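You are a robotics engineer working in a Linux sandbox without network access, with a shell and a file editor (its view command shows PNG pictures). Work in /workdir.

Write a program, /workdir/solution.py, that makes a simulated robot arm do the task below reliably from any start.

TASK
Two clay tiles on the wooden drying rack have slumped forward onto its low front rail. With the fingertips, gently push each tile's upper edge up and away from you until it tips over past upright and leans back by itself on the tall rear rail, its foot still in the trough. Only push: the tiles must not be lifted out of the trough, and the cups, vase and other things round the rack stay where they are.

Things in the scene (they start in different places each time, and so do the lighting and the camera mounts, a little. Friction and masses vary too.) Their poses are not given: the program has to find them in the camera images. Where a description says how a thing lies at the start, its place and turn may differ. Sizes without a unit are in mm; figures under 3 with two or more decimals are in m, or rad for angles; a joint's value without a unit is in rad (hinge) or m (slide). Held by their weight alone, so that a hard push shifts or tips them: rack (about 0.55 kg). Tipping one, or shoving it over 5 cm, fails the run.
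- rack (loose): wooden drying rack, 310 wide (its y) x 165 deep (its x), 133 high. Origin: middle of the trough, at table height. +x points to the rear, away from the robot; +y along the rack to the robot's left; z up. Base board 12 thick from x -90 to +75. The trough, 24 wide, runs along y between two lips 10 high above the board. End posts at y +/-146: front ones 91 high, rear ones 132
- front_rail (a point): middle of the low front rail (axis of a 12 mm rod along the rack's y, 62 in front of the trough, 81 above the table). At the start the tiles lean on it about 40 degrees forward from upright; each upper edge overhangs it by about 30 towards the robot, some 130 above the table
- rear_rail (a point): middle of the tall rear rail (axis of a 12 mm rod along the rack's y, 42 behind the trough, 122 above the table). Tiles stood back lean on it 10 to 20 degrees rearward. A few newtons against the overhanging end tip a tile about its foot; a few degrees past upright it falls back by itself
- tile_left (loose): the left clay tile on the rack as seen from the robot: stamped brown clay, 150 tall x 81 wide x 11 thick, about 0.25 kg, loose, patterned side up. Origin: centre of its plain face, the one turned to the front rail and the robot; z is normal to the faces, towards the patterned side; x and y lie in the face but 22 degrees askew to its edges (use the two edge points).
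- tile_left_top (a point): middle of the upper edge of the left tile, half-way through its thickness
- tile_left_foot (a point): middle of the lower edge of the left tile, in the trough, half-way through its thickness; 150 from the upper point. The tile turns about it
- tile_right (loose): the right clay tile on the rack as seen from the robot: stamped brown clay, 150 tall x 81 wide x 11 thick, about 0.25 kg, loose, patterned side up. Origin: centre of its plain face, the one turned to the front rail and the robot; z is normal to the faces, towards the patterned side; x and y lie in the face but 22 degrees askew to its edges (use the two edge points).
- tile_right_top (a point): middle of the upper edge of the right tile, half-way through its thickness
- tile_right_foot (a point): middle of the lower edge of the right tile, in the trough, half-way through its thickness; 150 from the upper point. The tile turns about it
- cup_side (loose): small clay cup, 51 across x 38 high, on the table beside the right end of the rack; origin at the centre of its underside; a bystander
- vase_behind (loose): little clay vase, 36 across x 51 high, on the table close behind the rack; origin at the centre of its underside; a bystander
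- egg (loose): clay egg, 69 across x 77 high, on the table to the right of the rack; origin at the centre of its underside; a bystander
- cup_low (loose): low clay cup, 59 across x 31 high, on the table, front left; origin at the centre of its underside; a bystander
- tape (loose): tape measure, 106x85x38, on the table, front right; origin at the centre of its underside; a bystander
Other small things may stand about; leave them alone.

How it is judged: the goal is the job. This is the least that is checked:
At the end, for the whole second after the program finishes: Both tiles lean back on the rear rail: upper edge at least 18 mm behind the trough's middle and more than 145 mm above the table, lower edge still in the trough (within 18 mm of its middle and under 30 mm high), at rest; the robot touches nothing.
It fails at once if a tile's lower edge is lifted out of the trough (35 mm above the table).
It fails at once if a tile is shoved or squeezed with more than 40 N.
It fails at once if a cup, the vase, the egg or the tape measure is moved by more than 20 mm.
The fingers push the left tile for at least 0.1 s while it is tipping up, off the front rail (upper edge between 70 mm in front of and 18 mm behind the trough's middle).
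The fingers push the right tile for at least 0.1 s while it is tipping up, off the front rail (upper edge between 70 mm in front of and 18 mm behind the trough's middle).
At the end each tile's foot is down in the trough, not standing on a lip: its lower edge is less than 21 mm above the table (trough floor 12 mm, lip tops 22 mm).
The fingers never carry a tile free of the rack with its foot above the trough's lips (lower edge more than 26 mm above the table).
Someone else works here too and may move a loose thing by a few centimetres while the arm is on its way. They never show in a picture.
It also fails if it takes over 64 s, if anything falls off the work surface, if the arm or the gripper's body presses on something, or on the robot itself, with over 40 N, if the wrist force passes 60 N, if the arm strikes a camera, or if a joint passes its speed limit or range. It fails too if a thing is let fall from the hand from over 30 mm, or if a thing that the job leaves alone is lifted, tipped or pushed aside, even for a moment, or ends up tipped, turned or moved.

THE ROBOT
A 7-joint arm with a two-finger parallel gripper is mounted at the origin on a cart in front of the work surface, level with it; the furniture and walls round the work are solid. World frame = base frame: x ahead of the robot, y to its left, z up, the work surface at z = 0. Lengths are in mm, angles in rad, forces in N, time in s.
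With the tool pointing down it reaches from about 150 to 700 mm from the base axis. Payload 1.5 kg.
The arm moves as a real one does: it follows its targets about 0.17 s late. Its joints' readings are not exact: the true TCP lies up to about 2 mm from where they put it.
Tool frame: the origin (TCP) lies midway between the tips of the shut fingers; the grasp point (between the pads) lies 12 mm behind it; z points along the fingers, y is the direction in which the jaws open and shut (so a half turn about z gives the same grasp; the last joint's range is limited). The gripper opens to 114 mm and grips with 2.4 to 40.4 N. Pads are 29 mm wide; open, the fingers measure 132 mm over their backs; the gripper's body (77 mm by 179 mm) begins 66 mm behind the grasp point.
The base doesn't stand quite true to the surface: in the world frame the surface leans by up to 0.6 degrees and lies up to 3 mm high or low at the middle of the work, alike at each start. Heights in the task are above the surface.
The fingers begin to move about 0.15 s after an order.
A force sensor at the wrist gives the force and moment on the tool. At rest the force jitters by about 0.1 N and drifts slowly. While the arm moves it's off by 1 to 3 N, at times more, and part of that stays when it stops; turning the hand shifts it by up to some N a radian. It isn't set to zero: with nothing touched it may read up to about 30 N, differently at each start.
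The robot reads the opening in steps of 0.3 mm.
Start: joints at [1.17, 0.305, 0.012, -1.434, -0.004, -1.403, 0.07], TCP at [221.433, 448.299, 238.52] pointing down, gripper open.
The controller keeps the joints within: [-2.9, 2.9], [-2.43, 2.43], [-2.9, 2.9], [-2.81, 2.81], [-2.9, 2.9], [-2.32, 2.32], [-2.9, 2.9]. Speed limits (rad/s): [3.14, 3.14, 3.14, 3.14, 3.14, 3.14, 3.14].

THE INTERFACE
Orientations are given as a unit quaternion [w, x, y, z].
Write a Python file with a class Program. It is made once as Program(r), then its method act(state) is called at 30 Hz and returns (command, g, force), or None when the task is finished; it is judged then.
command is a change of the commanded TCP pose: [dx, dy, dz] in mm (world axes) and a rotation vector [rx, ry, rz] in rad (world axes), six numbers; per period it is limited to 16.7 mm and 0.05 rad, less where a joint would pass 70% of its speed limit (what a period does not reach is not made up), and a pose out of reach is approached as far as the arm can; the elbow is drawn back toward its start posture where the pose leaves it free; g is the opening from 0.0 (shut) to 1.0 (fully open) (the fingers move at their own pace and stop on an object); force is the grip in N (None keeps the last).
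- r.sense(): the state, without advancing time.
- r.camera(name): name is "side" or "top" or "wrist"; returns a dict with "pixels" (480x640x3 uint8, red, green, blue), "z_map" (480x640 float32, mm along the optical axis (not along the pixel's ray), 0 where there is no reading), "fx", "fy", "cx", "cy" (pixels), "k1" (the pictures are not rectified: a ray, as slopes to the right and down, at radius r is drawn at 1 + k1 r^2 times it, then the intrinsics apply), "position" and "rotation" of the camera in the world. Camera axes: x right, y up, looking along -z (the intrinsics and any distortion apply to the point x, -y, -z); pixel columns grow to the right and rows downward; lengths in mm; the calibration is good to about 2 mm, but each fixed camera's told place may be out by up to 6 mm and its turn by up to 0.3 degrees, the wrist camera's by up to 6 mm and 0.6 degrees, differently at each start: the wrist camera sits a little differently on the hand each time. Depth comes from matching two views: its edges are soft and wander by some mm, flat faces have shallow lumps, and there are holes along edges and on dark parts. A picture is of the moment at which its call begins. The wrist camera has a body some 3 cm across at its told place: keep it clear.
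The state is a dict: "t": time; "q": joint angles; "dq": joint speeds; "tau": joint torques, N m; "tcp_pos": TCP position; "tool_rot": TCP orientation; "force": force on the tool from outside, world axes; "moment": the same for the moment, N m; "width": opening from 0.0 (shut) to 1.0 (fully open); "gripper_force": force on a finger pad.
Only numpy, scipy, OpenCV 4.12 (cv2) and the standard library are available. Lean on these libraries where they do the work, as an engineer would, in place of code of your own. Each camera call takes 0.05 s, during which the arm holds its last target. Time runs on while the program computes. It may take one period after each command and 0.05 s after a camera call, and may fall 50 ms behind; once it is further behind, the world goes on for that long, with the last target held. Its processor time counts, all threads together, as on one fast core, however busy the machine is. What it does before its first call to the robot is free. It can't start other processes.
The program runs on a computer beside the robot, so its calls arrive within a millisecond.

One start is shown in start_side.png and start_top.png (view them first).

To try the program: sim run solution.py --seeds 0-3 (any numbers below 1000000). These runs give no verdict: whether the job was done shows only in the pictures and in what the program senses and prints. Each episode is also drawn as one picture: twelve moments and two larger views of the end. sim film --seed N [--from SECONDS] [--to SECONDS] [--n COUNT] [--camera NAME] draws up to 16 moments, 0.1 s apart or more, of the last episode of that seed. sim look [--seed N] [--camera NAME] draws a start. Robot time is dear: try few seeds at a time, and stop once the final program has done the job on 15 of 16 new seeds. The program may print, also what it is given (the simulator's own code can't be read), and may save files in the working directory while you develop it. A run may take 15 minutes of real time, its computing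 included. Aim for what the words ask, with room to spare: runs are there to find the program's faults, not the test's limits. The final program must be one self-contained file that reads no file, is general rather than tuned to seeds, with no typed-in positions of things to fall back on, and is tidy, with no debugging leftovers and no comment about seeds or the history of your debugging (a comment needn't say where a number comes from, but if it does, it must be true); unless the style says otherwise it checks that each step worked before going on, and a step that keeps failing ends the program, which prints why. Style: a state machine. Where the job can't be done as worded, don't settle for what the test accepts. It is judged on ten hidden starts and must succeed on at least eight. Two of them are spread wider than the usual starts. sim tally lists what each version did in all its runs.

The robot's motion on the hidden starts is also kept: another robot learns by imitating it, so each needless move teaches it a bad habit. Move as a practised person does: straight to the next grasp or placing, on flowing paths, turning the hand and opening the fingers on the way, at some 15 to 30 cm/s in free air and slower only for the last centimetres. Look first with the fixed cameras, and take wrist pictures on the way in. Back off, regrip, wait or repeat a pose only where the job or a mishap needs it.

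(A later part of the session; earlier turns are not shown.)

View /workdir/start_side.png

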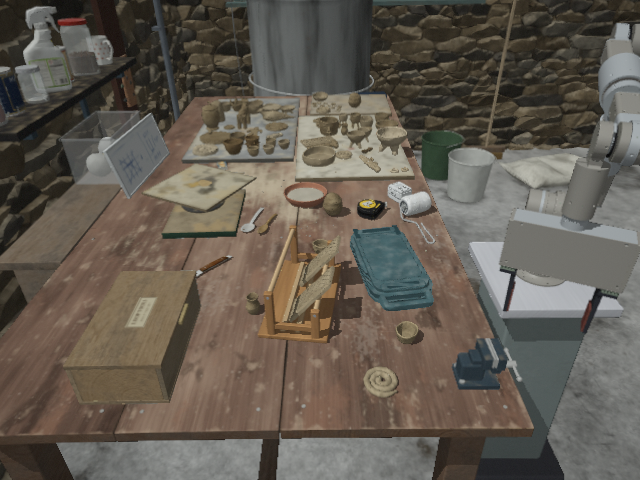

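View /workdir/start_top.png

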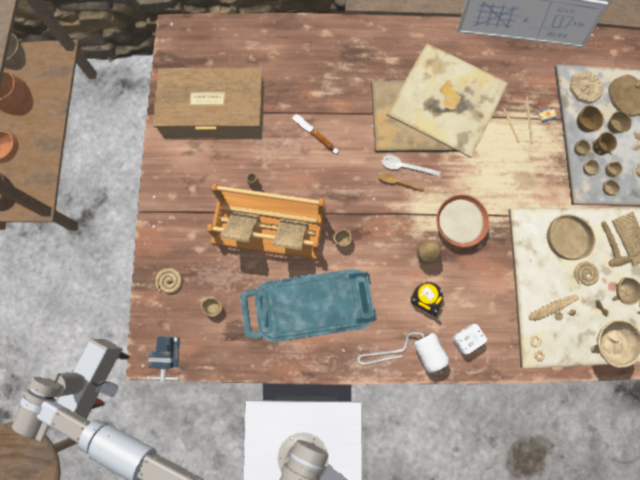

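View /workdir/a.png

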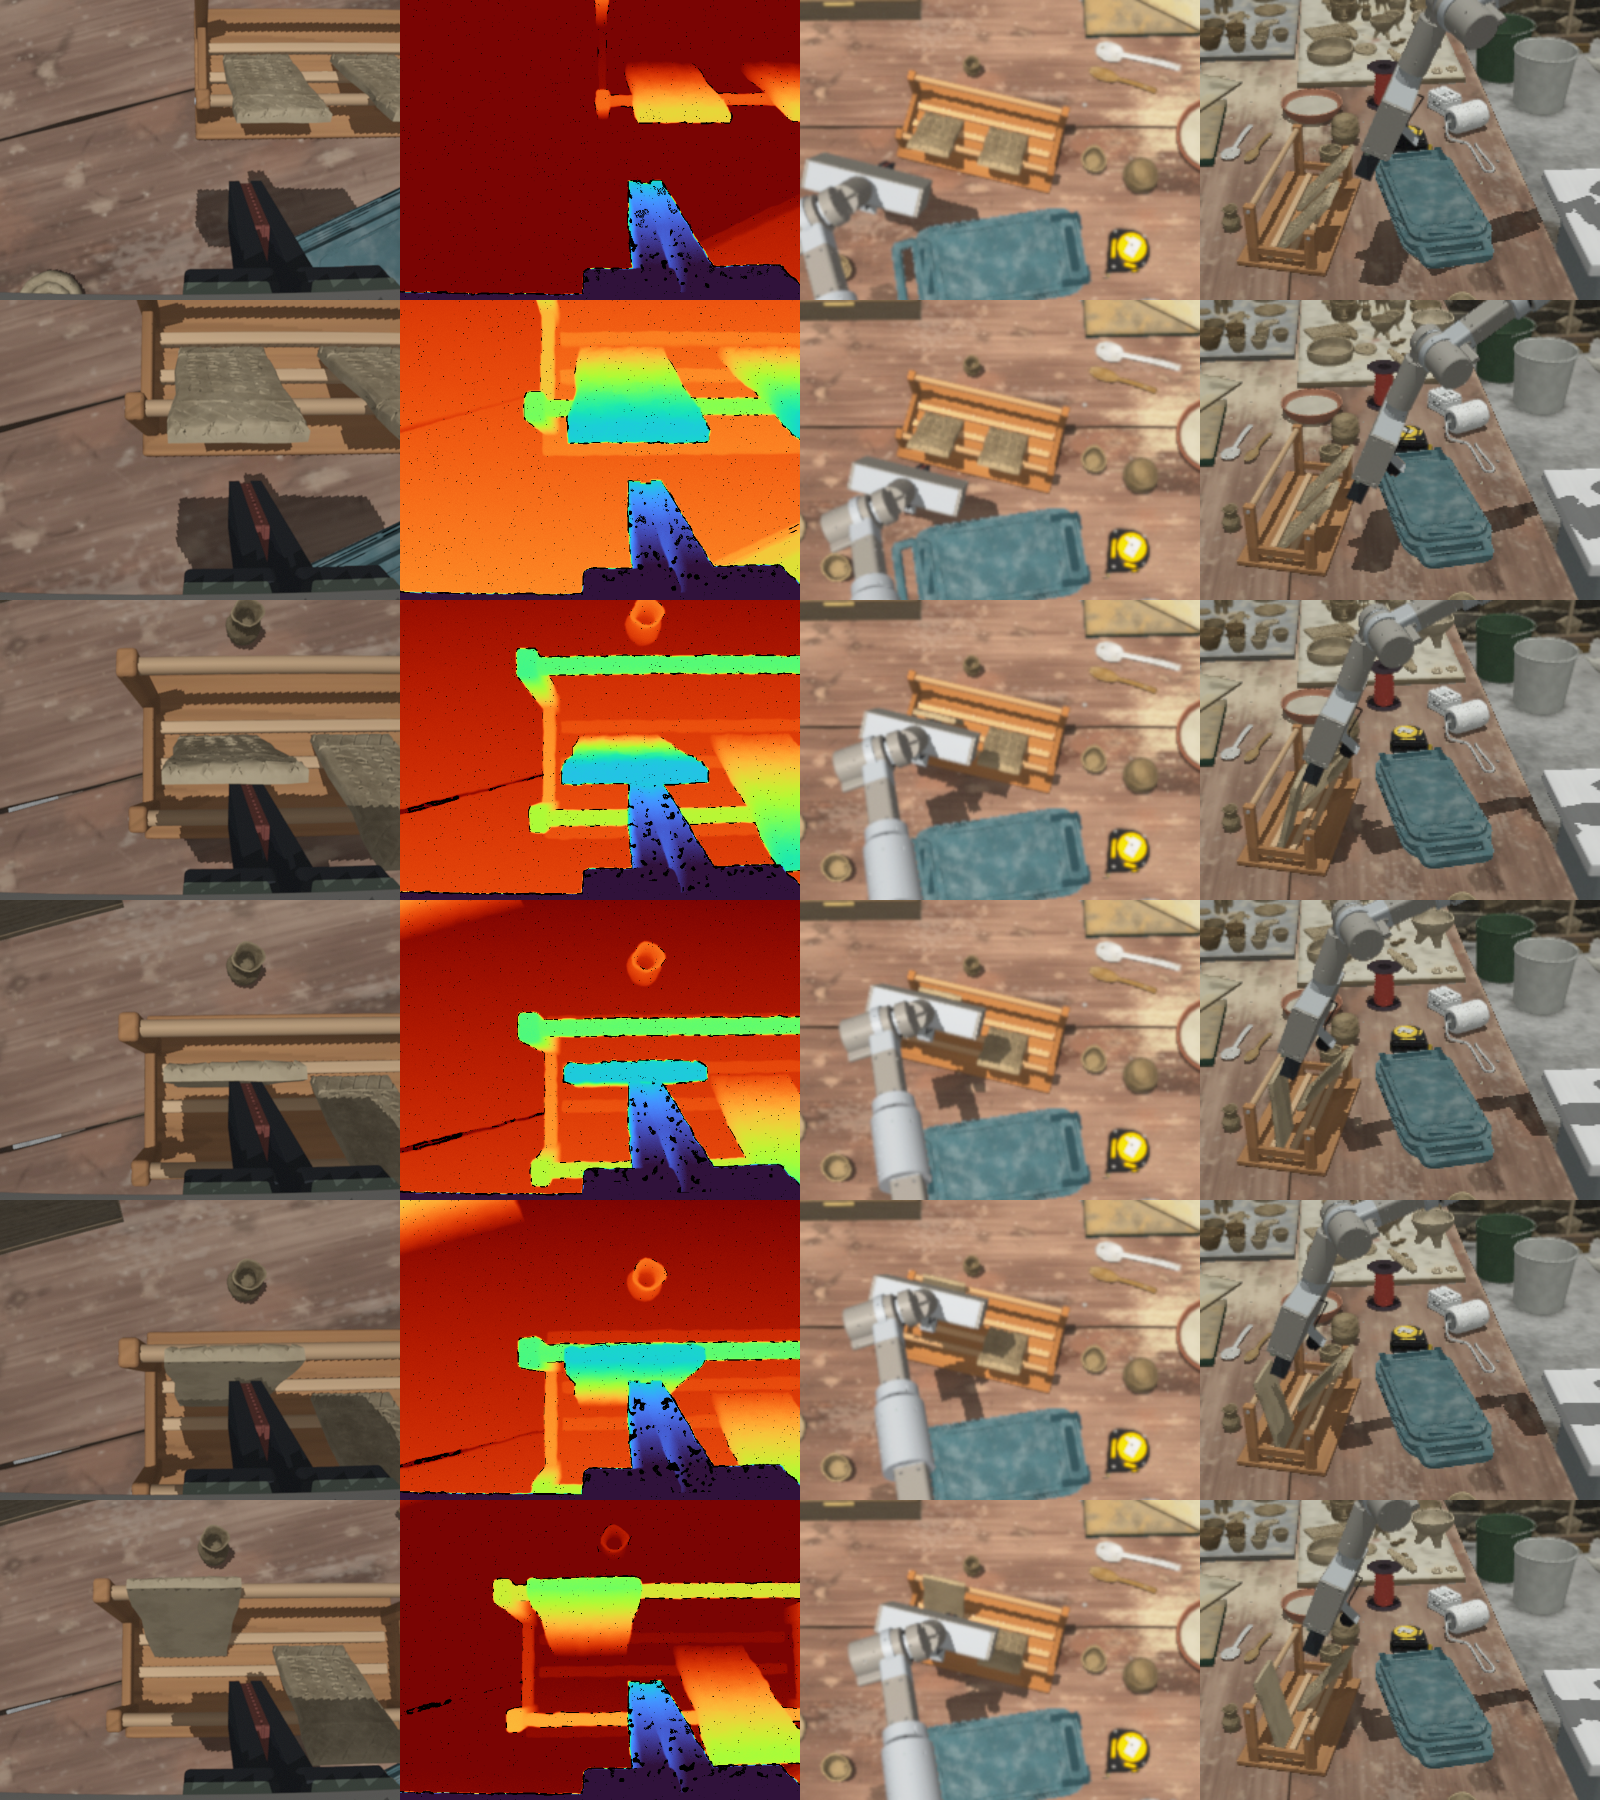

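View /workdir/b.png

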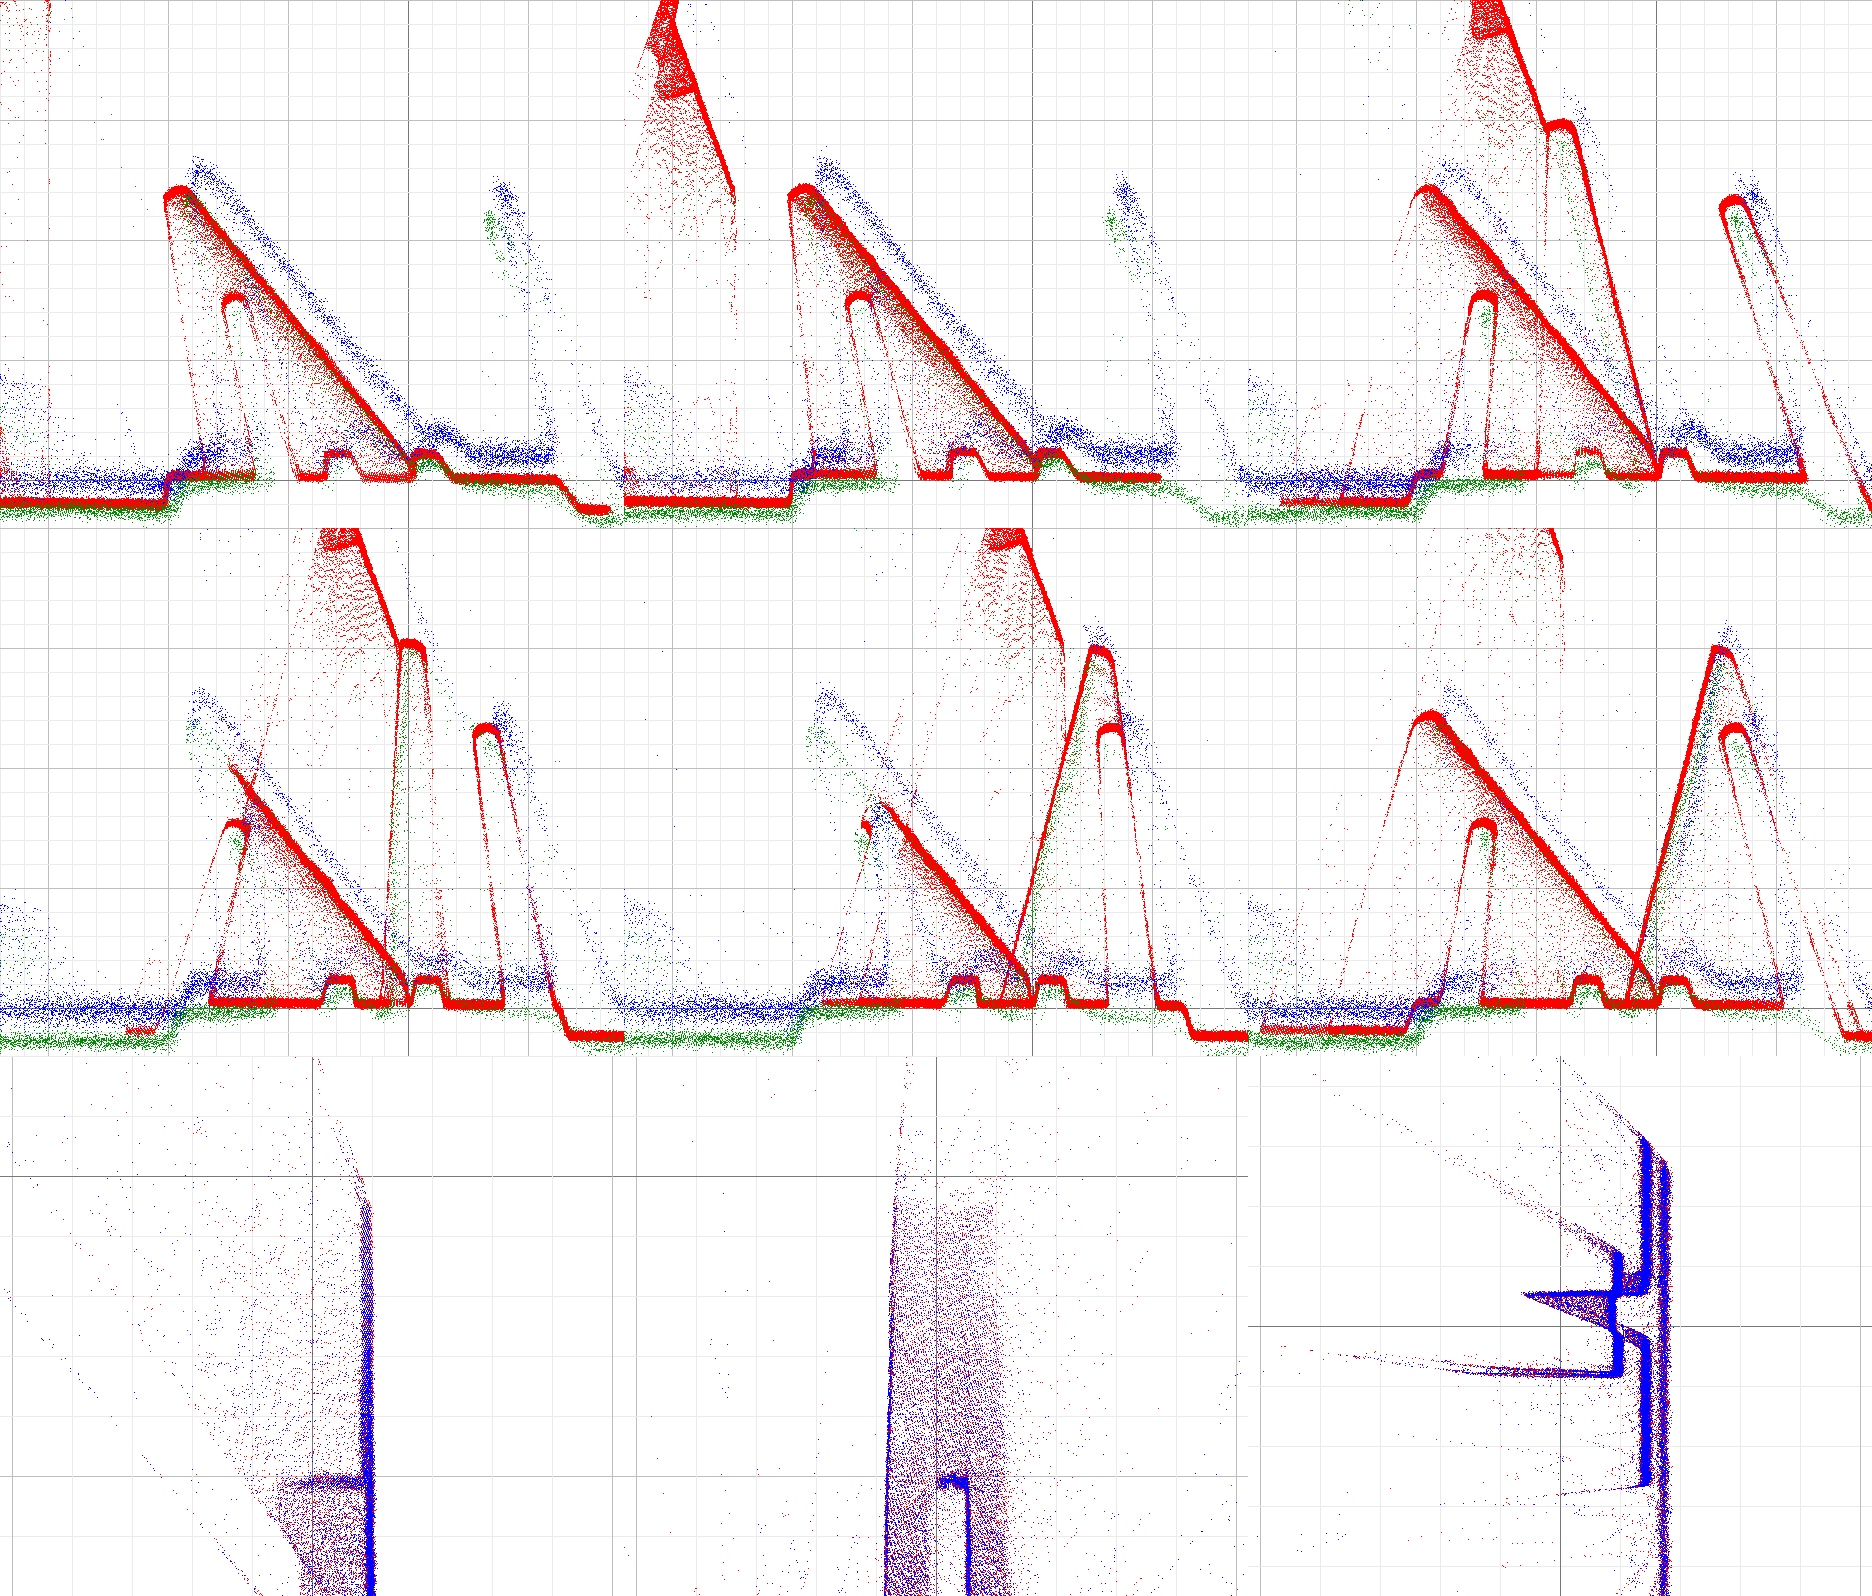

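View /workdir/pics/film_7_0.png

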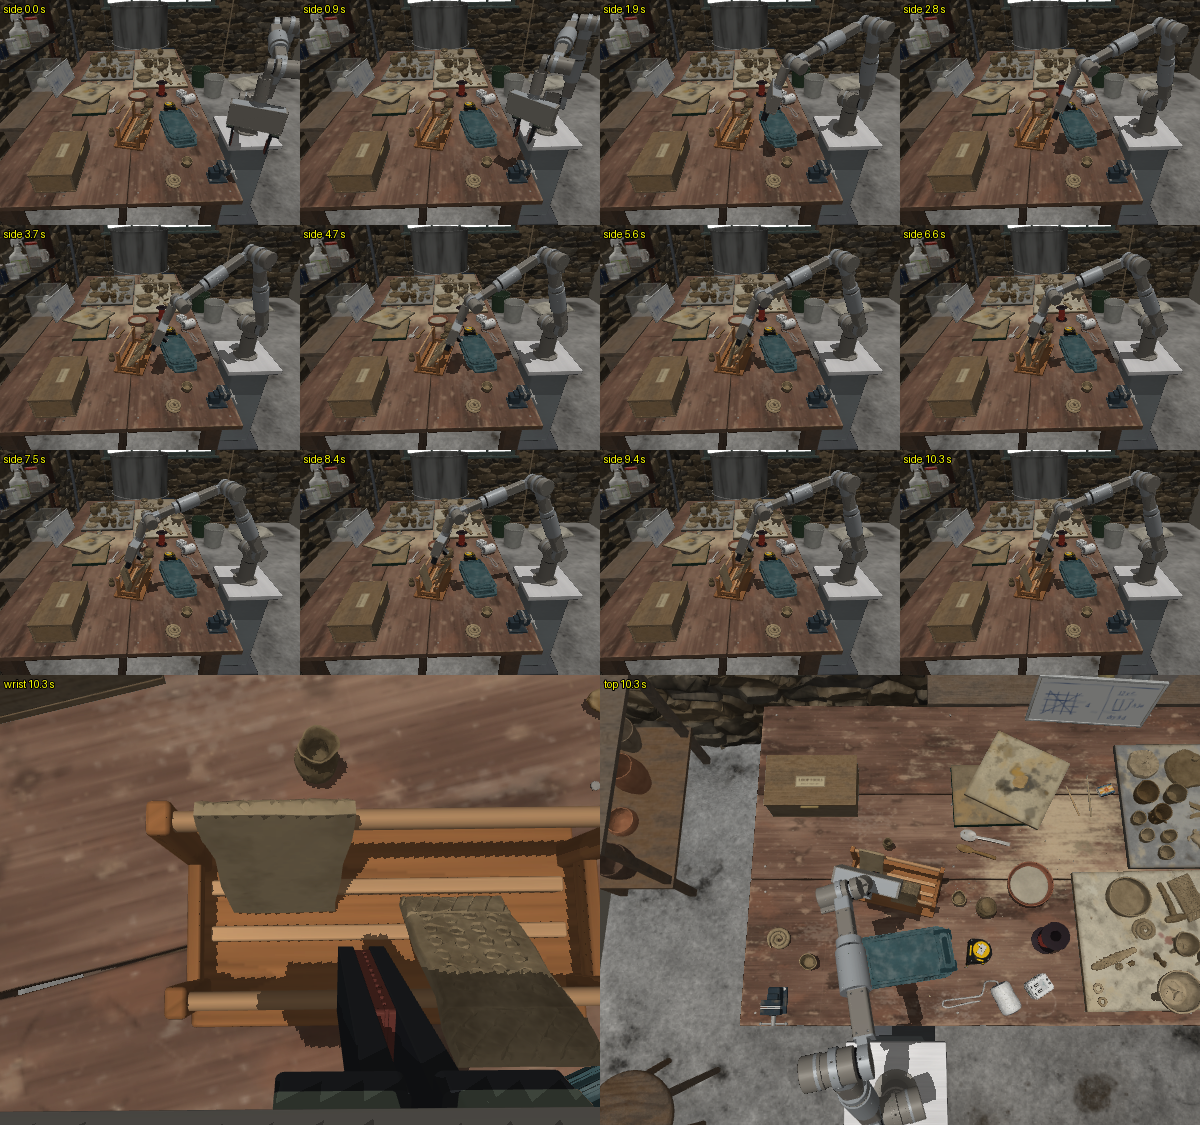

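```bash
cd /workdir; cat >> v2.py <<'E'
L=np.vstack([per.local(d['p'],per.cloud(d['wrist']))+[10.5,0,10] for d in log]);E=L[(L[:,1]>128)]
a=plot([(E[:,[0,2]],(0,0,255))],(-100,-10),(100,150),4);b=plot([(L[L[:,2]>18][:,[0,1]],(255,0,0)),(L[L[:,2]>36][:,[0,1]],(0,160,0)),(L[L[:,2]>80][:,[0,1]],(0,0,255))],(-100,20),(100,180),4)
cv2.imwrite('a.png',np.hstack([a,b]))
E
python3 v2.py
```

View /workdir/a.png

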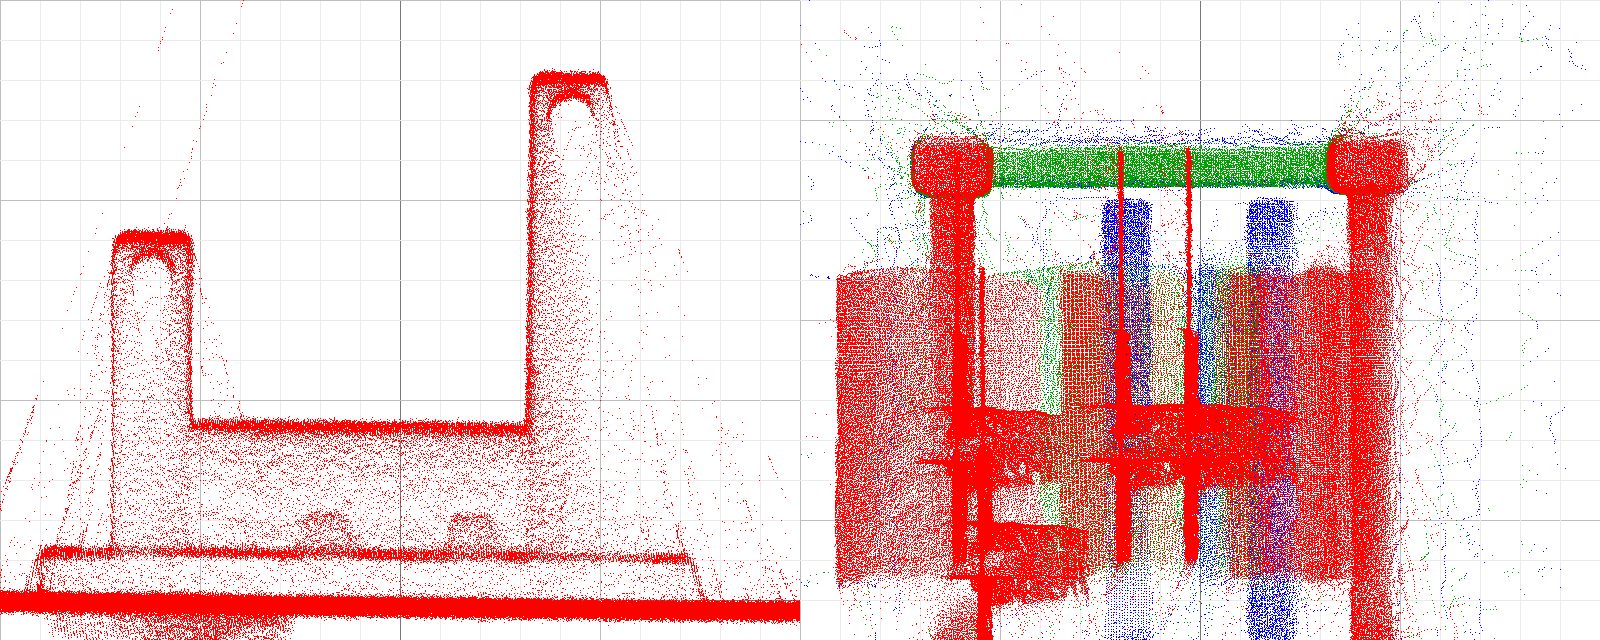

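```bash
cd /workdir; cat > solution.py <<'E'
"""Stand two slumped clay tiles back against the rear rail of their drying rack.

The top camera finds the rack and the tiles; wrist pictures taken on the move keep the
estimate true. The shut fingertips scoop under a tile's upper edge and follow its arc
about the foot until it falls back by itself, then swing round to the next tile.

    LOCATE -> APPROACH -> PUSH -> WITHDRAW -> APPROACH (next tile) ... -> FINISH

A step that goes wrong leads to BACK_OFF and LOCATE, and in the end to giving up.
Lengths are in mm. "Tip" is the corner of the shut fingers that touches the tile.
"""
from dataclasses import dataclass

import cv2
import numpy as np
from scipy import ndimage
from scipy.interpolate import BPoly
from scipy.optimize import least_squares
from scipy.spatial.transform import Rotation

# Rack and tiles, in the rack's frame; pairs are (x, z).
FRONT_RAIL = (-62.0, 81.0)
REAR_RAIL = (42.0, 122.0)
RAIL_RADIUS = 6.0
POST_Y = 146.0
PIVOT = (2.0, 12.0)                   # foot of a tile's plain face
TILE_WIDTH = 81.0
TILE_HEIGHT = 150.0
TILE_THICKNESS = 11.0
SLUMP = np.radians(-40)               # leans are measured from upright, rearward positive

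# The stroke.
HAND_TILT = np.radians(25)            # fingers point down and this far towards the rack
TIP = np.array([14.5, 0.0, 0.0])      # in the tool frame
PUSH_RADIUS = 133.0                   # from the pivot to the tip
RELEASE_LEAN = np.radians(9)          # past the tipping point, short of the rear rail
LEAD_IN = 30.0
FREE_SPEED, TOUCH_SPEED, PUSH_SPEED, RELEASE_SPEED = 260.0, 55.0, 95.0, 45.0
ACCELERATION = 700.0
TURN_SPEED = 1.0
JAM_FORCE = 8.0
MAX_SETBACKS = 3

# The robot.
PERIOD = 1 / 30
LAG = 0.17
MAX_STEP, MAX_TURN = 14.0, 0.045
SHUT, GRIP_FORCE = 0.0, 10.0
LOOK_INTERVAL = 0.45


def rotation(quaternion):
    return Rotation.from_quat(np.roll(quaternion, -1))


def limited(vector, limit):
    return vector * min(1.0, limit / max(np.linalg.norm(vector), 1e-9))


def heading(frame):
    """The turn of a level frame, which is held as (x, y, z, yaw)."""
    return Rotation.from_euler("z", frame[3])


def to_world(frame, points):
    return points @ heading(frame).as_matrix().T + frame[:3]


def to_local(frame, points):
    return (points - frame[:3]) @ heading(frame).as_matrix()


def inside(points, low, high):
    return np.all((points > low) & (points < high), axis=-1)


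# ---------------------------------------------------------------- perception

def point_cloud(shot, stride=1, max_jump=None):
    """World points of a depth picture, without those on depth steps over max_jump."""
    depth = shot["z_map"]
    valid = depth > 0
    if max_jump is not None:
        valid &= cv2.morphologyEx(depth, cv2.MORPH_GRADIENT, np.ones((3, 3))) < max_jump
    rows, cols = (index * stride for index in np.nonzero(valid[::stride, ::stride]))
    right = (cols - shot["cx"]) / shot["fx"]
    down = (rows - shot["cy"]) / shot["fy"]
    scale = 1.0
    for _ in range(5):
        scale = 1 + shot["k1"] * (right ** 2 + down ** 2) / scale ** 2
    rays = np.column_stack([right / scale, -down / scale, -np.ones(len(rows))])
    turn = rotation(shot["rotation"]).as_matrix()
    return (rays * depth[rows, cols, None]) @ turn.T + shot["position"]


def wrist_camera_shift(points):
    """The shift that puts the shut fingers, seen in tool-frame points, where they are."""
    fingers = points[inside(points, (2, -22, -45), (27, 22, 12))]
    if len(fingers) < 60:
        return None
    side_x = np.median(fingers[:, 0])
    side = fingers[abs(fingers[:, 0] - side_x) < 1.5]
    middle_y = np.percentile(side[:, 1], [2, 98]).mean()
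    end_z = np.percentile(side[:, 2], 99) + 4.0     # the very end is lost in the depth step
    return TIP - (side_x, middle_y, end_z)


class RackFinder:
    """Finds the rack in a view from above by matching the plan of its two rails."""

    LOW, HIGH = np.array([150.0, -600.0, -25.0]), np.array([1050.0, 600.0, 180.0])
    CELL = 4.0
    HALF = 48
    MIN_SCORE = 0.5

    def __init__(self):
        self.templates = [(yaw, self.template(yaw)) for yaw in np.radians(np.arange(-60, 61, 2))]

    def template(self, yaw):
        i, j = np.mgrid[-self.HALF:self.HALF + 1, -self.HALF:self.HALF + 1] * self.CELL
        x, y = i * np.cos(yaw) + j * np.sin(yaw), abs(j * np.cos(yaw) - i * np.sin(yaw))
        rear, front = abs(x - REAR_RAIL[0]) < 5, abs(x - FRONT_RAIL[0]) < 5
        along = y < POST_Y + 6
        regions = [(rear & along, 0.6), (front & along, 0.4),
                   ((abs(x - 68) < 8) & along, -0.5),               # air behind the rack,
                   ((abs(x) < 10) & along, -0.5),                   # over the trough
                   ((rear | front) & (abs(y - 172) < 10), -0.15)]   # and past the rails' ends
        return sum(weight * mask / mask.sum() for mask, weight in regions).astype(np.float32)

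    def find(self, points):
        points = points[inside(points, self.LOW, self.HIGH)]
        table = np.median(points[points[:, 2] < 25, 2])
        cells = ((points[points[:, 2] > table + 65] - self.LOW) / self.CELL).astype(int)
        tall = np.zeros(((self.HIGH - self.LOW)[:2] / self.CELL).astype(int), np.float32)
        tall[cells[:, 0], cells[:, 1]] = 1
        best, frame = self.MIN_SCORE, None
        for yaw, template in self.templates:
            _, score, _, (j, i) = cv2.minMaxLoc(cv2.matchTemplate(tall, template, cv2.TM_CCORR))
            if score > best:
                centre = self.LOW[:2] + (np.array([i, j]) + self.HALF + 0.5) * self.CELL
                best, frame = score, np.array([*centre, table, yaw])
        return frame


class RackTracker:
    """Fits a solid model of the rack to a close view, from a guess some centimetres out."""

    LOW, HIGH = np.array([-120.0, -180.0, -10.0]), np.array([100.0, 180.0, 170.0])
    CELL = 2.0
    MIN_POINTS = 150
    MIN_MATCH = 0.7

    def __init__(self):
        x, y, z = np.meshgrid(*(np.arange(a, b, self.CELL) for a, b in zip(self.LOW, self.HIGH)),
                              indexing="ij", sparse=True)

        def box(a, b, c):
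            """Signed distance to a box, from the distances to its three pairs of faces."""
            outside = np.sqrt(sum(np.maximum(d, 0) ** 2 for d in (a, b, c)))
            return outside + np.minimum(np.maximum(np.maximum(a, b), c), 0)

        def tile_row(foot_x, lean):
            dx, dz = x - foot_x, z - PIVOT[1]
            through, up = dx * np.cos(lean) - dz * np.sin(lean), dx * np.sin(lean) + dz * np.cos(lean)
            return box(abs(through - TILE_THICKNESS / 2) - TILE_THICKNESS / 2, abs(y) - 138,
                       abs(up - TILE_HEIGHT / 2) - TILE_HEIGHT / 2)

        from_end = abs(abs(y) - POST_Y)
        parts = [box(abs(x + 7.5) - 82.5, abs(y) - 155, z - 12),            # board
                 box(abs(abs(x) - 18) - 6, abs(y) - 138, abs(z - 12) - 10),  # lips
                 box(abs(x + 10) - 52, from_end - 5, abs(z - 36) - 8)]       # side bars
        for rail_x, rail_z in (FRONT_RAIL, REAR_RAIL):
            parts.append(np.maximum(np.hypot(x - rail_x, z - rail_z) - RAIL_RADIUS, abs(y) - POST_Y))
            parts.append(box(abs(x - rail_x) - 10, from_end - 7, z - rail_z - 10))
        self.wood = np.minimum.reduce(parts)
        # The wood together with every place where a tile may rest.
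        self.loaded = abs(np.minimum.reduce([self.wood, tile_row(PIVOT[0], SLUMP),
                                             tile_row(-2, np.radians(13.5)),
                                             tile_row(-10, np.radians(17.5))]))
        self.shifts = np.mgrid[-64:65:4, -64:65:8, 0:1].reshape(3, -1).T

    def distance(self, field, points, order=1):
        index = np.moveaxis((points - self.LOW) / self.CELL, -1, 0)
        return ndimage.map_coordinates(field, index, order=order, mode="nearest")

    @staticmethod
    def sample(points, count):
        return points[np.linspace(0, len(points) - 1, min(count, len(points))).astype(int)]

    def search(self, frame, points):
        """The best frame on a coarse grid of shifts and turns."""
        near = inside(to_local(frame, points), (-150, -210, 18), (120, 210, 170))
        points = self.sample(points[near], 120)
        best, found = np.inf, frame
        for turn in np.radians(np.arange(-12, 13, 4)):
            turned = frame + (0, 0, 0, turn)
            moved = to_local(turned, points) - self.shifts[:, None]
            cost = np.minimum(self.distance(self.loaded, moved, order=0), 8).sum(axis=1)
            cost += 0.2 * np.linalg.norm(self.shifts, axis=1)
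            if cost.min() < best:
                best = cost.min()
                found = np.append(to_world(turned, self.shifts[cost.argmin()]), turned[3])
        return found

    def refine(self, frame, points):
        """The frame fitted to the points, or None if the model does not explain them."""
        units = np.array([1, 1, 1, 0.01])
        for field, gate in ((self.loaded, 10.0), (self.wood, 3.0)):
            local = to_local(frame, points)
            close = abs(self.distance(field, local)) < gate
            raised = points[close & (local[:, 2] > 18)]
            if len(raised) < self.MIN_POINTS:
                return None
            used, guess = self.sample(raised, 500), frame

            def residuals(change):
                gaps = self.distance(field, to_local(guess + change * units, used))
                return np.append(gaps, 0.1 * change)

            fit = least_squares(residuals, np.zeros(4), loss="cauchy", f_scale=gate / 3,
                                x_scale=gate, ftol=1e-3, max_nfev=12)
            frame = guess + fit.x * units
        local = to_local(frame, points)
        local = local[inside(local, (-115, -170, 18), (70, 170, 170))]
        return frame if np.mean(self.distance(self.loaded, local) < 4) > self.MIN_MATCH else None

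    def track(self, frame, points):
        points = self.sample(points, 12000)
        return self.refine(self.search(frame, points), points)


@dataclass
class Tile:
    """The middle of a tile's upper edge, in the rack's frame."""

    x: float
    y: float
    z: float

    @property
    def lean(self):
        edge = np.arctan2(self.x - PIVOT[0], self.z - PIVOT[1])
        return edge - TILE_THICKNESS / 2 / TILE_HEIGHT

    @property
    def leans_back(self):
        return self.x > 32

    @property
    def in_trough(self):
        return self.z < PIVOT[1] + TILE_HEIGHT + 3


def pivot_distance(points):
    return np.linalg.norm(points[:, ::2] - PIVOT, axis=1)


def upper_ends(points):
    """Those rack-frame points that can only be the upper ends of tiles."""
    points = points[inside(points, (-115, -140, 105), (65, 140, 180))]
    off_rail = np.linalg.norm(points[:, ::2] - REAR_RAIL, axis=1) > 16
    return points[off_rail & (abs(pivot_distance(points) - TILE_HEIGHT) < 17)]


def tile_at(ends, y):
    """The tile whose upper end shows at y, or None."""
    near = ends[abs(ends[:, 1] - y) < TILE_WIDTH / 3]
    if len(near) < 20:
        return None
    reach = pivot_distance(near)
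    x, _, z = np.median(near[reach > np.percentile(reach, 90) - 3], axis=0)
    return Tile(x, y, z)


def tile_places(ends):
    """The y of each tile that shows in its whole width, from left to right."""
    ys = np.sort(ends[:, 1])
    ys = ys[np.searchsorted(ys, ys + 3) - np.searchsorted(ys, ys - 3) > 4]
    places = []
    for run in np.split(ys, np.flatnonzero(np.diff(ys) > 6) + 1):
        width = np.ptp(run) if len(run) else 0
        if abs(width - TILE_WIDTH) < 14:
            places.append((run[0] + run[-1]) / 2)
        elif abs(width - 2 * TILE_WIDTH) < 18:
            places += [run[0] + TILE_WIDTH / 2, run[-1] - TILE_WIDTH / 2]
    return places[::-1]


# -------------------------------------------------------------------- motion

def bezier(*controls, count=80):
    return BPoly(np.array(controls, float)[:, None], [0, 1])(np.linspace(0, 1, count))


class Path:
    """Tip positions timed from rest to rest within speed and acceleration limits."""

    def __init__(self, *legs):
        """Each leg is (points, speed limits) and begins where the one before it ends."""
        self.points = np.vstack([legs[0][0][:1]] + [points[1:] for points, _ in legs])
        speed = np.concatenate([[0.0]] + [np.broadcast_to(v, len(points))[1:] for points, v in legs])
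        chords = np.diff(self.points, axis=0)
        steps = np.maximum(np.linalg.norm(chords, axis=1), 1e-6)
        bend = np.linalg.norm(np.diff(chords / steps[:, None], axis=0), axis=1)
        radius = (steps[1:] + steps[:-1]) / 2 / np.maximum(bend, 1e-9)
        speed[1:-1] = np.minimum(speed[1:-1], np.sqrt(ACCELERATION * radius))
        speed[-1] = 0.0
        for v, ds in ((speed, steps), (speed[::-1], steps[::-1])):
            for i, step in enumerate(ds):
                v[i + 1] = min(v[i + 1], np.sqrt(v[i] ** 2 + 2 * ACCELERATION * step))
        self.times = np.append(0, np.cumsum(2 * steps / (speed[1:] + speed[:-1])))
        self.leg_ends = self.times[np.cumsum([len(points) - 1 for points, _ in legs])]

    def at(self, t):
        return np.array([np.interp(t, self.times, axis) for axis in self.points.T])


def stroke_path(start, lean, release, turn):
    """Travel, lead-in and pushing arc for a tile, in the rack's frame centred on that tile."""
    leans = np.linspace(np.clip(lean, SLUMP - 0.05, 0.0), release, 60)
    arc = np.column_stack([PIVOT[0] + PUSH_RADIUS * np.sin(leans), np.zeros(len(leans)),
                           PIVOT[1] + PUSH_RADIUS * np.cos(leans)])
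    arc_speed = np.interp(np.linspace(0, 1, len(arc)), [0.05, 0.25, 0.6, 0.85],
                          [TOUCH_SPEED, PUSH_SPEED, PUSH_SPEED, RELEASE_SPEED])
    corner = arc[0] - 8 * np.array([np.cos(leans[0]), 0, -np.sin(leans[0])])
    entry = np.array([arc[0, 0] - LEAD_IN, 0, corner[2] + 6])
    lead_in = bezier(entry, corner, arc[0], count=20)
    lead_speed = np.interp(np.linspace(0, 1, len(lead_in)), [0, 0.5], [2 * TOUCH_SPEED, TOUCH_SPEED])

    glide = entry + 2.2 * (entry - corner)
    if start[0] > entry[0]:     # over the rack: come out above the slumped edge, then round it
        departure = np.array([entry[0] + 10, start[1], max(start[2], 180.0)])
    else:                       # stay high over whatever stands on the table
        departure = np.append((start + 0.6 * (glide - start))[:2], start[2])
    travel = bezier(start, departure, glide, entry)
    length = np.linalg.norm(np.diff(travel, axis=0), axis=1).sum()
    speed = length / max(length / FREE_SPEED, 1.5 * turn / TURN_SPEED)
    return Path((travel, speed), (lead_in, lead_speed), (arc, arc_speed))


def retreat_path(start):
    """Back from the tile, rising."""
    return Path((bezier(start, start + (-40, 0, 5), start + (-65, 0, 45)), FREE_SPEED))


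class Arm:
    """Leads the tip along a path whose frame glides onto the newest estimate of it."""

    HAND = Rotation.from_euler("xy", [np.pi, -HAND_TILT])

    def __init__(self, state):
        self.position = np.array(state["tcp_pos"], float)   # commanded pose
        self.attitude = rotation(state["tool_rot"])
        self.sent = [(state["t"], *self.position)]
        self.offset = np.zeros(3)                           # reached minus commanded
        self.path = None

    @property
    def tip(self):
        return self.position + self.offset + self.attitude.apply(TIP)

    def turn_to(self, frame):
        return (self.attitude * (heading(frame) * self.HAND).inv()).as_rotvec()

    def follow(self, path, frame, now):
        self.path, self.started, self.last = path, now, now
        self.frame, self.aim = frame.copy(), frame
        self.turn = self.turn_to(frame)

    def time_left(self, now, leg=-1):
        return self.started + self.path.leg_ends[leg] - now

    def learn_offset(self, state):
        """Compare the arm with its earlier targets, trusting slow motion most."""
        times, *axes = np.array(self.sent[-20:]).T
        due = np.array([np.interp(state["t"] - LAG, times, axis) for axis in axes])
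        speed = np.linalg.norm(self.position - due) / LAG
        self.offset += 0.08 / (1 + (speed / 150) ** 2) * (state["tcp_pos"] - due - self.offset)

    def command(self, state):
        now = state["t"]
        if self.path is None:
            return np.zeros(6)
        self.learn_offset(state)
        gap = 0.25 * (self.aim - self.frame)
        self.frame += np.append(limited(gap[:3], 5.0), np.clip(gap[3], -0.015, 0.015))
        t = now + PERIOD - self.started
        progress = min(t / (0.9 * self.path.leg_ends[0]), 1.0)
        remaining = Rotation.from_rotvec(self.turn * (1 - progress ** 2 * (3 - 2 * progress)))
        attitude = remaining * heading(self.frame) * self.HAND
        position = to_world(self.frame, self.path.at(t)) - attitude.apply(TIP) - self.offset
        step = limited(position - self.position, MAX_STEP)
        turn = limited((attitude * self.attitude.inv()).as_rotvec(), MAX_TURN)
        self.position = self.position + step
        self.attitude = Rotation.from_rotvec(turn) * self.attitude
        self.sent.append((now, *self.position))
        return np.append(step, turn)


# ------------------------------------------------------------- state machine

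class Program:
    """Each state is a method that returns the next state, or None to end the program."""

    def __init__(self, r):
        self.finder, self.tracker = RackFinder(), RackTracker()
        self.robot = r
        self.sensed = r.sense()
        self.arm = Arm(self.sensed)
        self.state = self.locate
        self.rack = None
        self.tiles = []
        self.current = None         # index of the tile the hand is bound for
        self.pushed = None          # index of the tile last pushed
        self.camera_shift = None
        self.free_force = None
        self.next_look = 0.0
        self.release_lean = RELEASE_LEAN
        self.setbacks = 0

    def act(self, state):
        self.sensed = state
        self.state = self.state()
        if self.state is None:
            return None
        return self.arm.command(self.robot.sense()), SHUT, GRIP_FORCE

    # States

    def locate(self):
        """Find the rack and both tiles with the top camera and set off for the first one."""
        points = point_cloud(self.robot.camera("top"))
        rack = self.finder.find(points)
        if rack is None:
            return self.setback("the top camera shows no rack", self.locate)
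        ends = upper_ends(to_local(rack, points))
        tiles = [tile_at(ends, y) for y in tile_places(ends)]
        if len(tiles) != 2 or None in tiles:
            return self.setback("the top camera does not show two tiles", self.locate)
        self.rack, self.tiles = rack, tiles
        self.pushed = None
        self.set_off()
        return self.finish if self.current is None else self.approach

    def approach(self):
        """Travel to the tile, looking on the way in and once more at the lead-in."""
        left = self.arm.time_left(self.now, leg=0) + LAG / 2
        if self.blocked():
            return self.back_away("the hand met something on its way")
        if left <= 0:
            if self.current not in self.look():
                return self.back_away("the wrist camera does not show the tile where expected")
            if np.linalg.norm((self.arm.aim - self.arm.frame)[:3]) > 10:
                self.set_off()
                return self.setback("the tile moved at the last moment", self.approach)
            self.free_force = self.sensed["force"]
            return self.push
        if 0.25 < left < 1.0 and self.now >= self.next_look:
            self.look()
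        return self.approach

    def push(self):
        """Follow the arc to its end, unless the tile resists."""
        if self.blocked():
            return self.back_away("the tile resists the push")
        if self.arm.time_left(self.now) > -PERIOD:
            return self.push
        self.pushed = self.current
        self.set_off()
        self.next_look = self.now + LAG + 0.35
        return self.withdraw

    def withdraw(self):
        """While leaving, check that the tile leans back by itself with its foot down."""
        if self.now < self.next_look:
            return self.withdraw
        if self.pushed not in self.look():
            return self.back_away("the wrist camera does not show the pushed tile")
        tile = self.tiles[self.pushed]
        if not tile.leans_back:
            self.release_lean += np.radians(1)
            self.pushed = None
            self.set_off()
            return self.setback("the tile did not fall back", self.approach)
        if not tile.in_trough:
            print("Giving up: a tile's foot stands on a lip, which pushing cannot mend.")
            return None
        self.setbacks = 0
        return self.finish if self.current is None else self.approach

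    def back_off(self):
        """Get out of the top camera's way."""
        return self.back_off if self.arm.time_left(self.now) > -LAG else self.locate

    def finish(self):
        """Come to rest clear of the tiles."""
        if self.arm.time_left(self.now) > -LAG:
            return self.finish
        if not all(tile.leans_back for tile in self.tiles):
            return self.back_away("a tile has slumped again")
        print("Done: both tiles lean on the rear rail.")
        return None

    # Helpers

    @property
    def now(self):
        return self.sensed["t"]

    def tile_frame(self):
        centre = to_world(self.rack, np.array([0, self.tiles[self.current].y, 0]))
        return np.append(centre, self.rack[3])

    def set_off(self):
        """Start the stroke for the next tile that needs one, or else the final retreat."""
        self.sensed = self.robot.sense()
        self.free_force = self.sensed["force"]
        self.current = next((i for i, tile in enumerate(self.tiles)
                             if i != self.pushed and not tile.leans_back), None)
        if self.current is None:
            frame = self.rack
            path = retreat_path(to_local(frame, self.arm.tip))
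        else:
            frame = self.tile_frame()
            path = stroke_path(to_local(frame, self.arm.tip), self.tiles[self.current].lean,
                               self.release_lean, np.linalg.norm(self.arm.turn_to(frame)))
        self.arm.follow(path, frame, self.now)

    def look(self):
        """Update the rack and the tiles from a wrist picture; return the tiles it showed."""
        state = self.robot.sense()
        shot = self.robot.camera("wrist")
        self.next_look = self.now + LOOK_INTERVAL
        hand = rotation(state["tool_rot"]).as_matrix()
        points = (point_cloud(shot, stride=3, max_jump=8.0) - state["tcp_pos"]) @ hand
        if self.camera_shift is None and state["width"] < 0.02:
            self.camera_shift = wrist_camera_shift(points)
        if self.camera_shift is not None:
            points += self.camera_shift
        own = (points[:, 2] < -50) | inside(points, (-20, -16, -60), (17, 16, 5))
        points = points[~own] @ hand.T + state["tcp_pos"]

        rack = self.tracker.track(self.rack, points)
        if rack is None:
            return []
        self.rack = rack
        ends = upper_ends(to_local(rack, points))
        places = tile_places(ends)
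        seen = []
        for i, old in enumerate(self.tiles):
            y = min(places, key=lambda place: abs(place - old.y), default=old.y)
            tile = tile_at(ends, y if abs(y - old.y) < 0.7 * TILE_WIDTH else old.y)
            if tile is not None:
                self.tiles[i] = tile
                seen.append(i)
        if self.current is not None:
            self.arm.aim = self.tile_frame()
        return seen

    def blocked(self):
        return np.linalg.norm(self.sensed["force"] - self.free_force) > JAM_FORCE

    def back_away(self, reason):
        """Draw the hand back to the front of the rack, to start afresh from there."""
        start = to_local(self.arm.frame, self.arm.tip)
        clear = np.array([min(start[0] - 50, -170), start[1], max(start[2], 180)])
        curve = bezier(start, start + (-45, 0, 10), (start[0] - 45, *clear[1:]), clear)
        self.arm.follow(Path((curve, PUSH_SPEED)), self.arm.frame, self.robot.sense()["t"])
        return self.setback(reason, self.back_off)

    def setback(self, reason, next_state):
        self.setbacks += 1
        if self.setbacks > MAX_SETBACKS:
            print(f"Giving up: {reason}.")
            return None
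        print(f"Trying again: {reason}.")
        return next_state
E
cat > dbg_tail.py <<'E'

import pickle,time
_P=Program
class Rec:
    def __init__(s,r): s.r=r;s.shots=[]
    def sense(s): return s.r.sense()
    def camera(s,n):
        st=s.r.sense();c=s.r.camera(n);s.shots.append((n,st,c));return c
class Program(_P):
    def __init__(s,r):
        super().__init__(Rec(r));s.log=[];s.prev=None;np.set_printoptions(suppress=True,precision=1)
    def show(s): return "rack %s %.1f tiles %s"%(s.rack[:3],np.degrees(s.rack[3]),' '.join(str(np.array([t.x,t.y,t.z])) for t in s.tiles))
    def look(s):
        t=time.process_time();r=super().look();st=s.sensed
        print("%.2f look"%s.now,r,s.show(),'tip',to_local(s.rack,st['tcp_pos']+rotation(st['tool_rot']).apply(TIP)).round(),'%dms'%(1e3*(time.process_time()-t)));return r
    def act(s,st):
        c=super().act(st);n=s.state and s.state.__name__
        if s.prev is None and s.rack is not None: print('%.2f top'%s.now,s.show());s.key="%.0f_%.0f"%tuple(s.rack[:2]);s.prev=1
        s.log.append((st,n,s.arm.position.copy(),s.arm.offset.copy(),s.rack,s.free_force))
        if c is None:
            F=max(np.linalg.norm(l[0]['force']-l[5]) for l in s.log if l[5] is not None)
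            X=max(to_local(l[4],l[0]['tcp_pos']+rotation(l[0]['tool_rot']).apply(TIP))[0] for l in s.log[20:])
            print('shift',s.camera_shift,'dF %.1f maxtip %.1f'%(F,X),'offset',s.arm.offset,'q6 %.2f'%max(l[0]['q'][5] for l in s.log),s.key)
            pickle.dump((s.log,s.robot.shots),open('/workdir/d/r_%s.pk'%s.key,'wb'))
        return c
E
cat solution.py dbg_tail.py > dbg.py; sim run dbg.py --seeds 0-2
```

```text
seed 0: ran (10.17 s)
  peaks (forces smoothed over 0.04 s; joint_speed as a share of its limit): {'wrist_N': 2.11, 'joint_speed': 0.27}
  printed:
    0.05 top rack [676.    6.    4.7] -14.0 tiles [-86.   78.5 129.2] [-86.9 -51.6 129.4]
    1.52 look [] rack [676.    6.    4.7] -14.0 tiles [-86.   78.5 129.2] [-86.9 -51.6 129.4] tip [-314.  179.  199.] 12ms
    1.97 look [] rack [676.    6.    4.7] -14.0 tiles [-86.   78.5 129.2] [-86.9 -51.6 129.4] tip [-224.  125.  166.] 32ms
    2.52 look [0] rack [664.5   0.2   3.6] -14.0 tiles [-80.5  86.4 121.5] [-86.9 -51.6 129.4] tip [-107.   80.  120.] 38ms
    5.07 look [0, 1] rack [667.   12.1   1.9] -12.7 tiles [ 45.9  74.6 151.2] [-80.3 -51.6 123.8] tip [-23.  69. 154.] 58ms
    5.52 look [1] rack [665.8   7.    3.2] -13.6 tiles [ 45.9  74.6 151.2] [-80.6 -50.4 122.2] tip [-115.   15.  146.] 40ms
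    5.93 look [1] rack [666.1   6.3   3.8] -13.4 tiles [ 45.9  74.6 151.2] [-81.3 -50.4 122.1] tip [-121.  -51.  119.] 41ms
    8.52 look [0, 1] rack [674.2   4.6   5.7] -13.7 tiles [ 35.   74.6 148. ] [ 35.3 -50.  148.4] tip [-26. -50. 162.] 57ms
    Done: both tiles lean on the rear rail.
    shift [ 5.2 -1.5  2.3] dF 4.1 maxtip 22.7 offset [5.7 0.4 2.5] q6 -0.48 676_6
seed 1: ran (9.78 s, 0.05 s of it while the program computed)
  peaks (forces smoothed over 0.04 s; joint_speed as a share of its limit): {'wrist_N': 2.21, 'joint_speed': 0.28}
  printed:
    0.05 top rack [656.  170.   -2.8] 16.0 tiles [-87.9  64.9 127.8] [-88.8 -82.4 130.8]
    1.07 look [] rack [650.7 161.   -7.7] 15.5 tiles [-87.9  64.9 127.8] [-88.8 -82.4 130.8] tip [-248.  247.  222.] 32ms
    1.52 look [0] rack [656.9 159.3  -7.7] 15.3 tiles [-87.1  64.5 131.7] [-88.8 -82.4 130.8] tip [-204.  147.  180.] 45ms
    2.07 look [0] rack [657.3 159.5  -6.6] 15.4 tiles [-86.8  62.5 131.4] [-88.8 -82.4 130.8] tip [-122.   59.  116.] 47ms
    4.65 look [0] rack [657.8 160.5  -6.4] 15.4 tiles [ 36.6  63.3 158.9] [-88.8 -82.4 130.8] tip [-25.  57. 152.] 52ms
    5.13 look [1] rack [657.5 160.4  -6.3] 15.5 tiles [ 36.6  63.3 158.9] [-87.1 -82.9 131.6] tip [-117.  -23.  145.] 45ms
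    5.55 look [1] rack [657.6 159.8  -6.1] 15.4 tiles [ 36.6  63.3 158.9] [-87.1 -83.2 131.5] tip [-120.  -85.  118.] 48ms
    8.13 look [0, 1] rack [657.9 160.3  -5.7] 15.7 tiles [ 36.7  63.3 158.6] [ 36.6 -82.  159. ] tip [-19. -82. 163.] 55ms
    Done: both tiles lean on the rear rail.
    shift [4.2 4.3 1.5] dF 3.2 maxtip 22.8 offset [5.6 0.5 2.3] q6 -0.46 656_170
seed 2: ran (11.1 s)
  peaks (forces smoothed over 0.04 s; joint_speed as a share of its limit): {'wrist_N': 2.15, 'joint_speed': 0.29}
  printed:
    0.05 top rack [668.  142.    4.4] -12.0 tiles [-87.2  71.1 126. ] [-84.9 -62.7 130.1]
    1.42 look [] rack [668.  142.    4.4] -12.0 tiles [-87.2  71.1 126. ] [-84.9 -62.7 130.1] tip [-297.  130.  200.] 19ms
    1.87 look [] rack [668.  142.    4.4] -12.0 tiles [-87.2  71.1 126. ] [-84.9 -62.7 130.1] tip [-217.   99.  165.] 30ms
    2.42 look [0] rack [654.6 139.1   3.1] -12.2 tiles [-80.1  73.5 121.5] [-84.9 -62.7 130.1] tip [-105.   69.  118.] 39ms
    Trying again: the tile moved at the last moment.
    2.90 look [0] rack [654.7 131.3   4.6] -12.1 tiles [-81.6  81.4 120.1] [-84.9 -62.7 130.1] tip [-99.  86. 132.] 38ms
    3.48 look [0] rack [665.4 132.6   6.6] -10.9 tiles [-90.4  80.  117.7] [-84.9 -62.7 130.1] tip [-126.   78.  118.] 50ms
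    6.03 look [0] rack [666.2 132.6   4.3] -10.6 tiles [ 33.5  79.1 148.2] [-84.9 -62.7 130.1] tip [-26.  74. 155.] 50ms
    6.48 look [1] rack [656.2 138.    2.6] -11.6 tiles [ 33.5  79.1 148.2] [-81.5 -58.3 123.2] tip [-103.   -1.  150.] 49ms
    6.90 look [1] rack [656.4 137.9   2.5] -11.6 tiles [ 33.5  79.1 148.2] [-81.1 -59.2 123.1] tip [-115.  -58.  123.] 54ms
    9.45 look [0, 1] rack [661.5 145.1   3.7] -7.6 tiles [ 45.2  79.1 148.3] [ 35. -68. 150.] tip [-27. -63. 162.] 62ms
    Done: both tiles lean on the rear rail.
    shift [ 6.4 -0.2  0. ] dF 4.0 maxtip 22.4 offset [5.3 0.6 2.5] q6 -0.53 668_142
seed 0 drawn, picture: /workdir/pics/film_10_0.png
seed 1 drawn, picture: /workdir/pics/film_10_1.png
seed 2 drawn, picture: /workdir/pics/film_10_2.png
3 run
```

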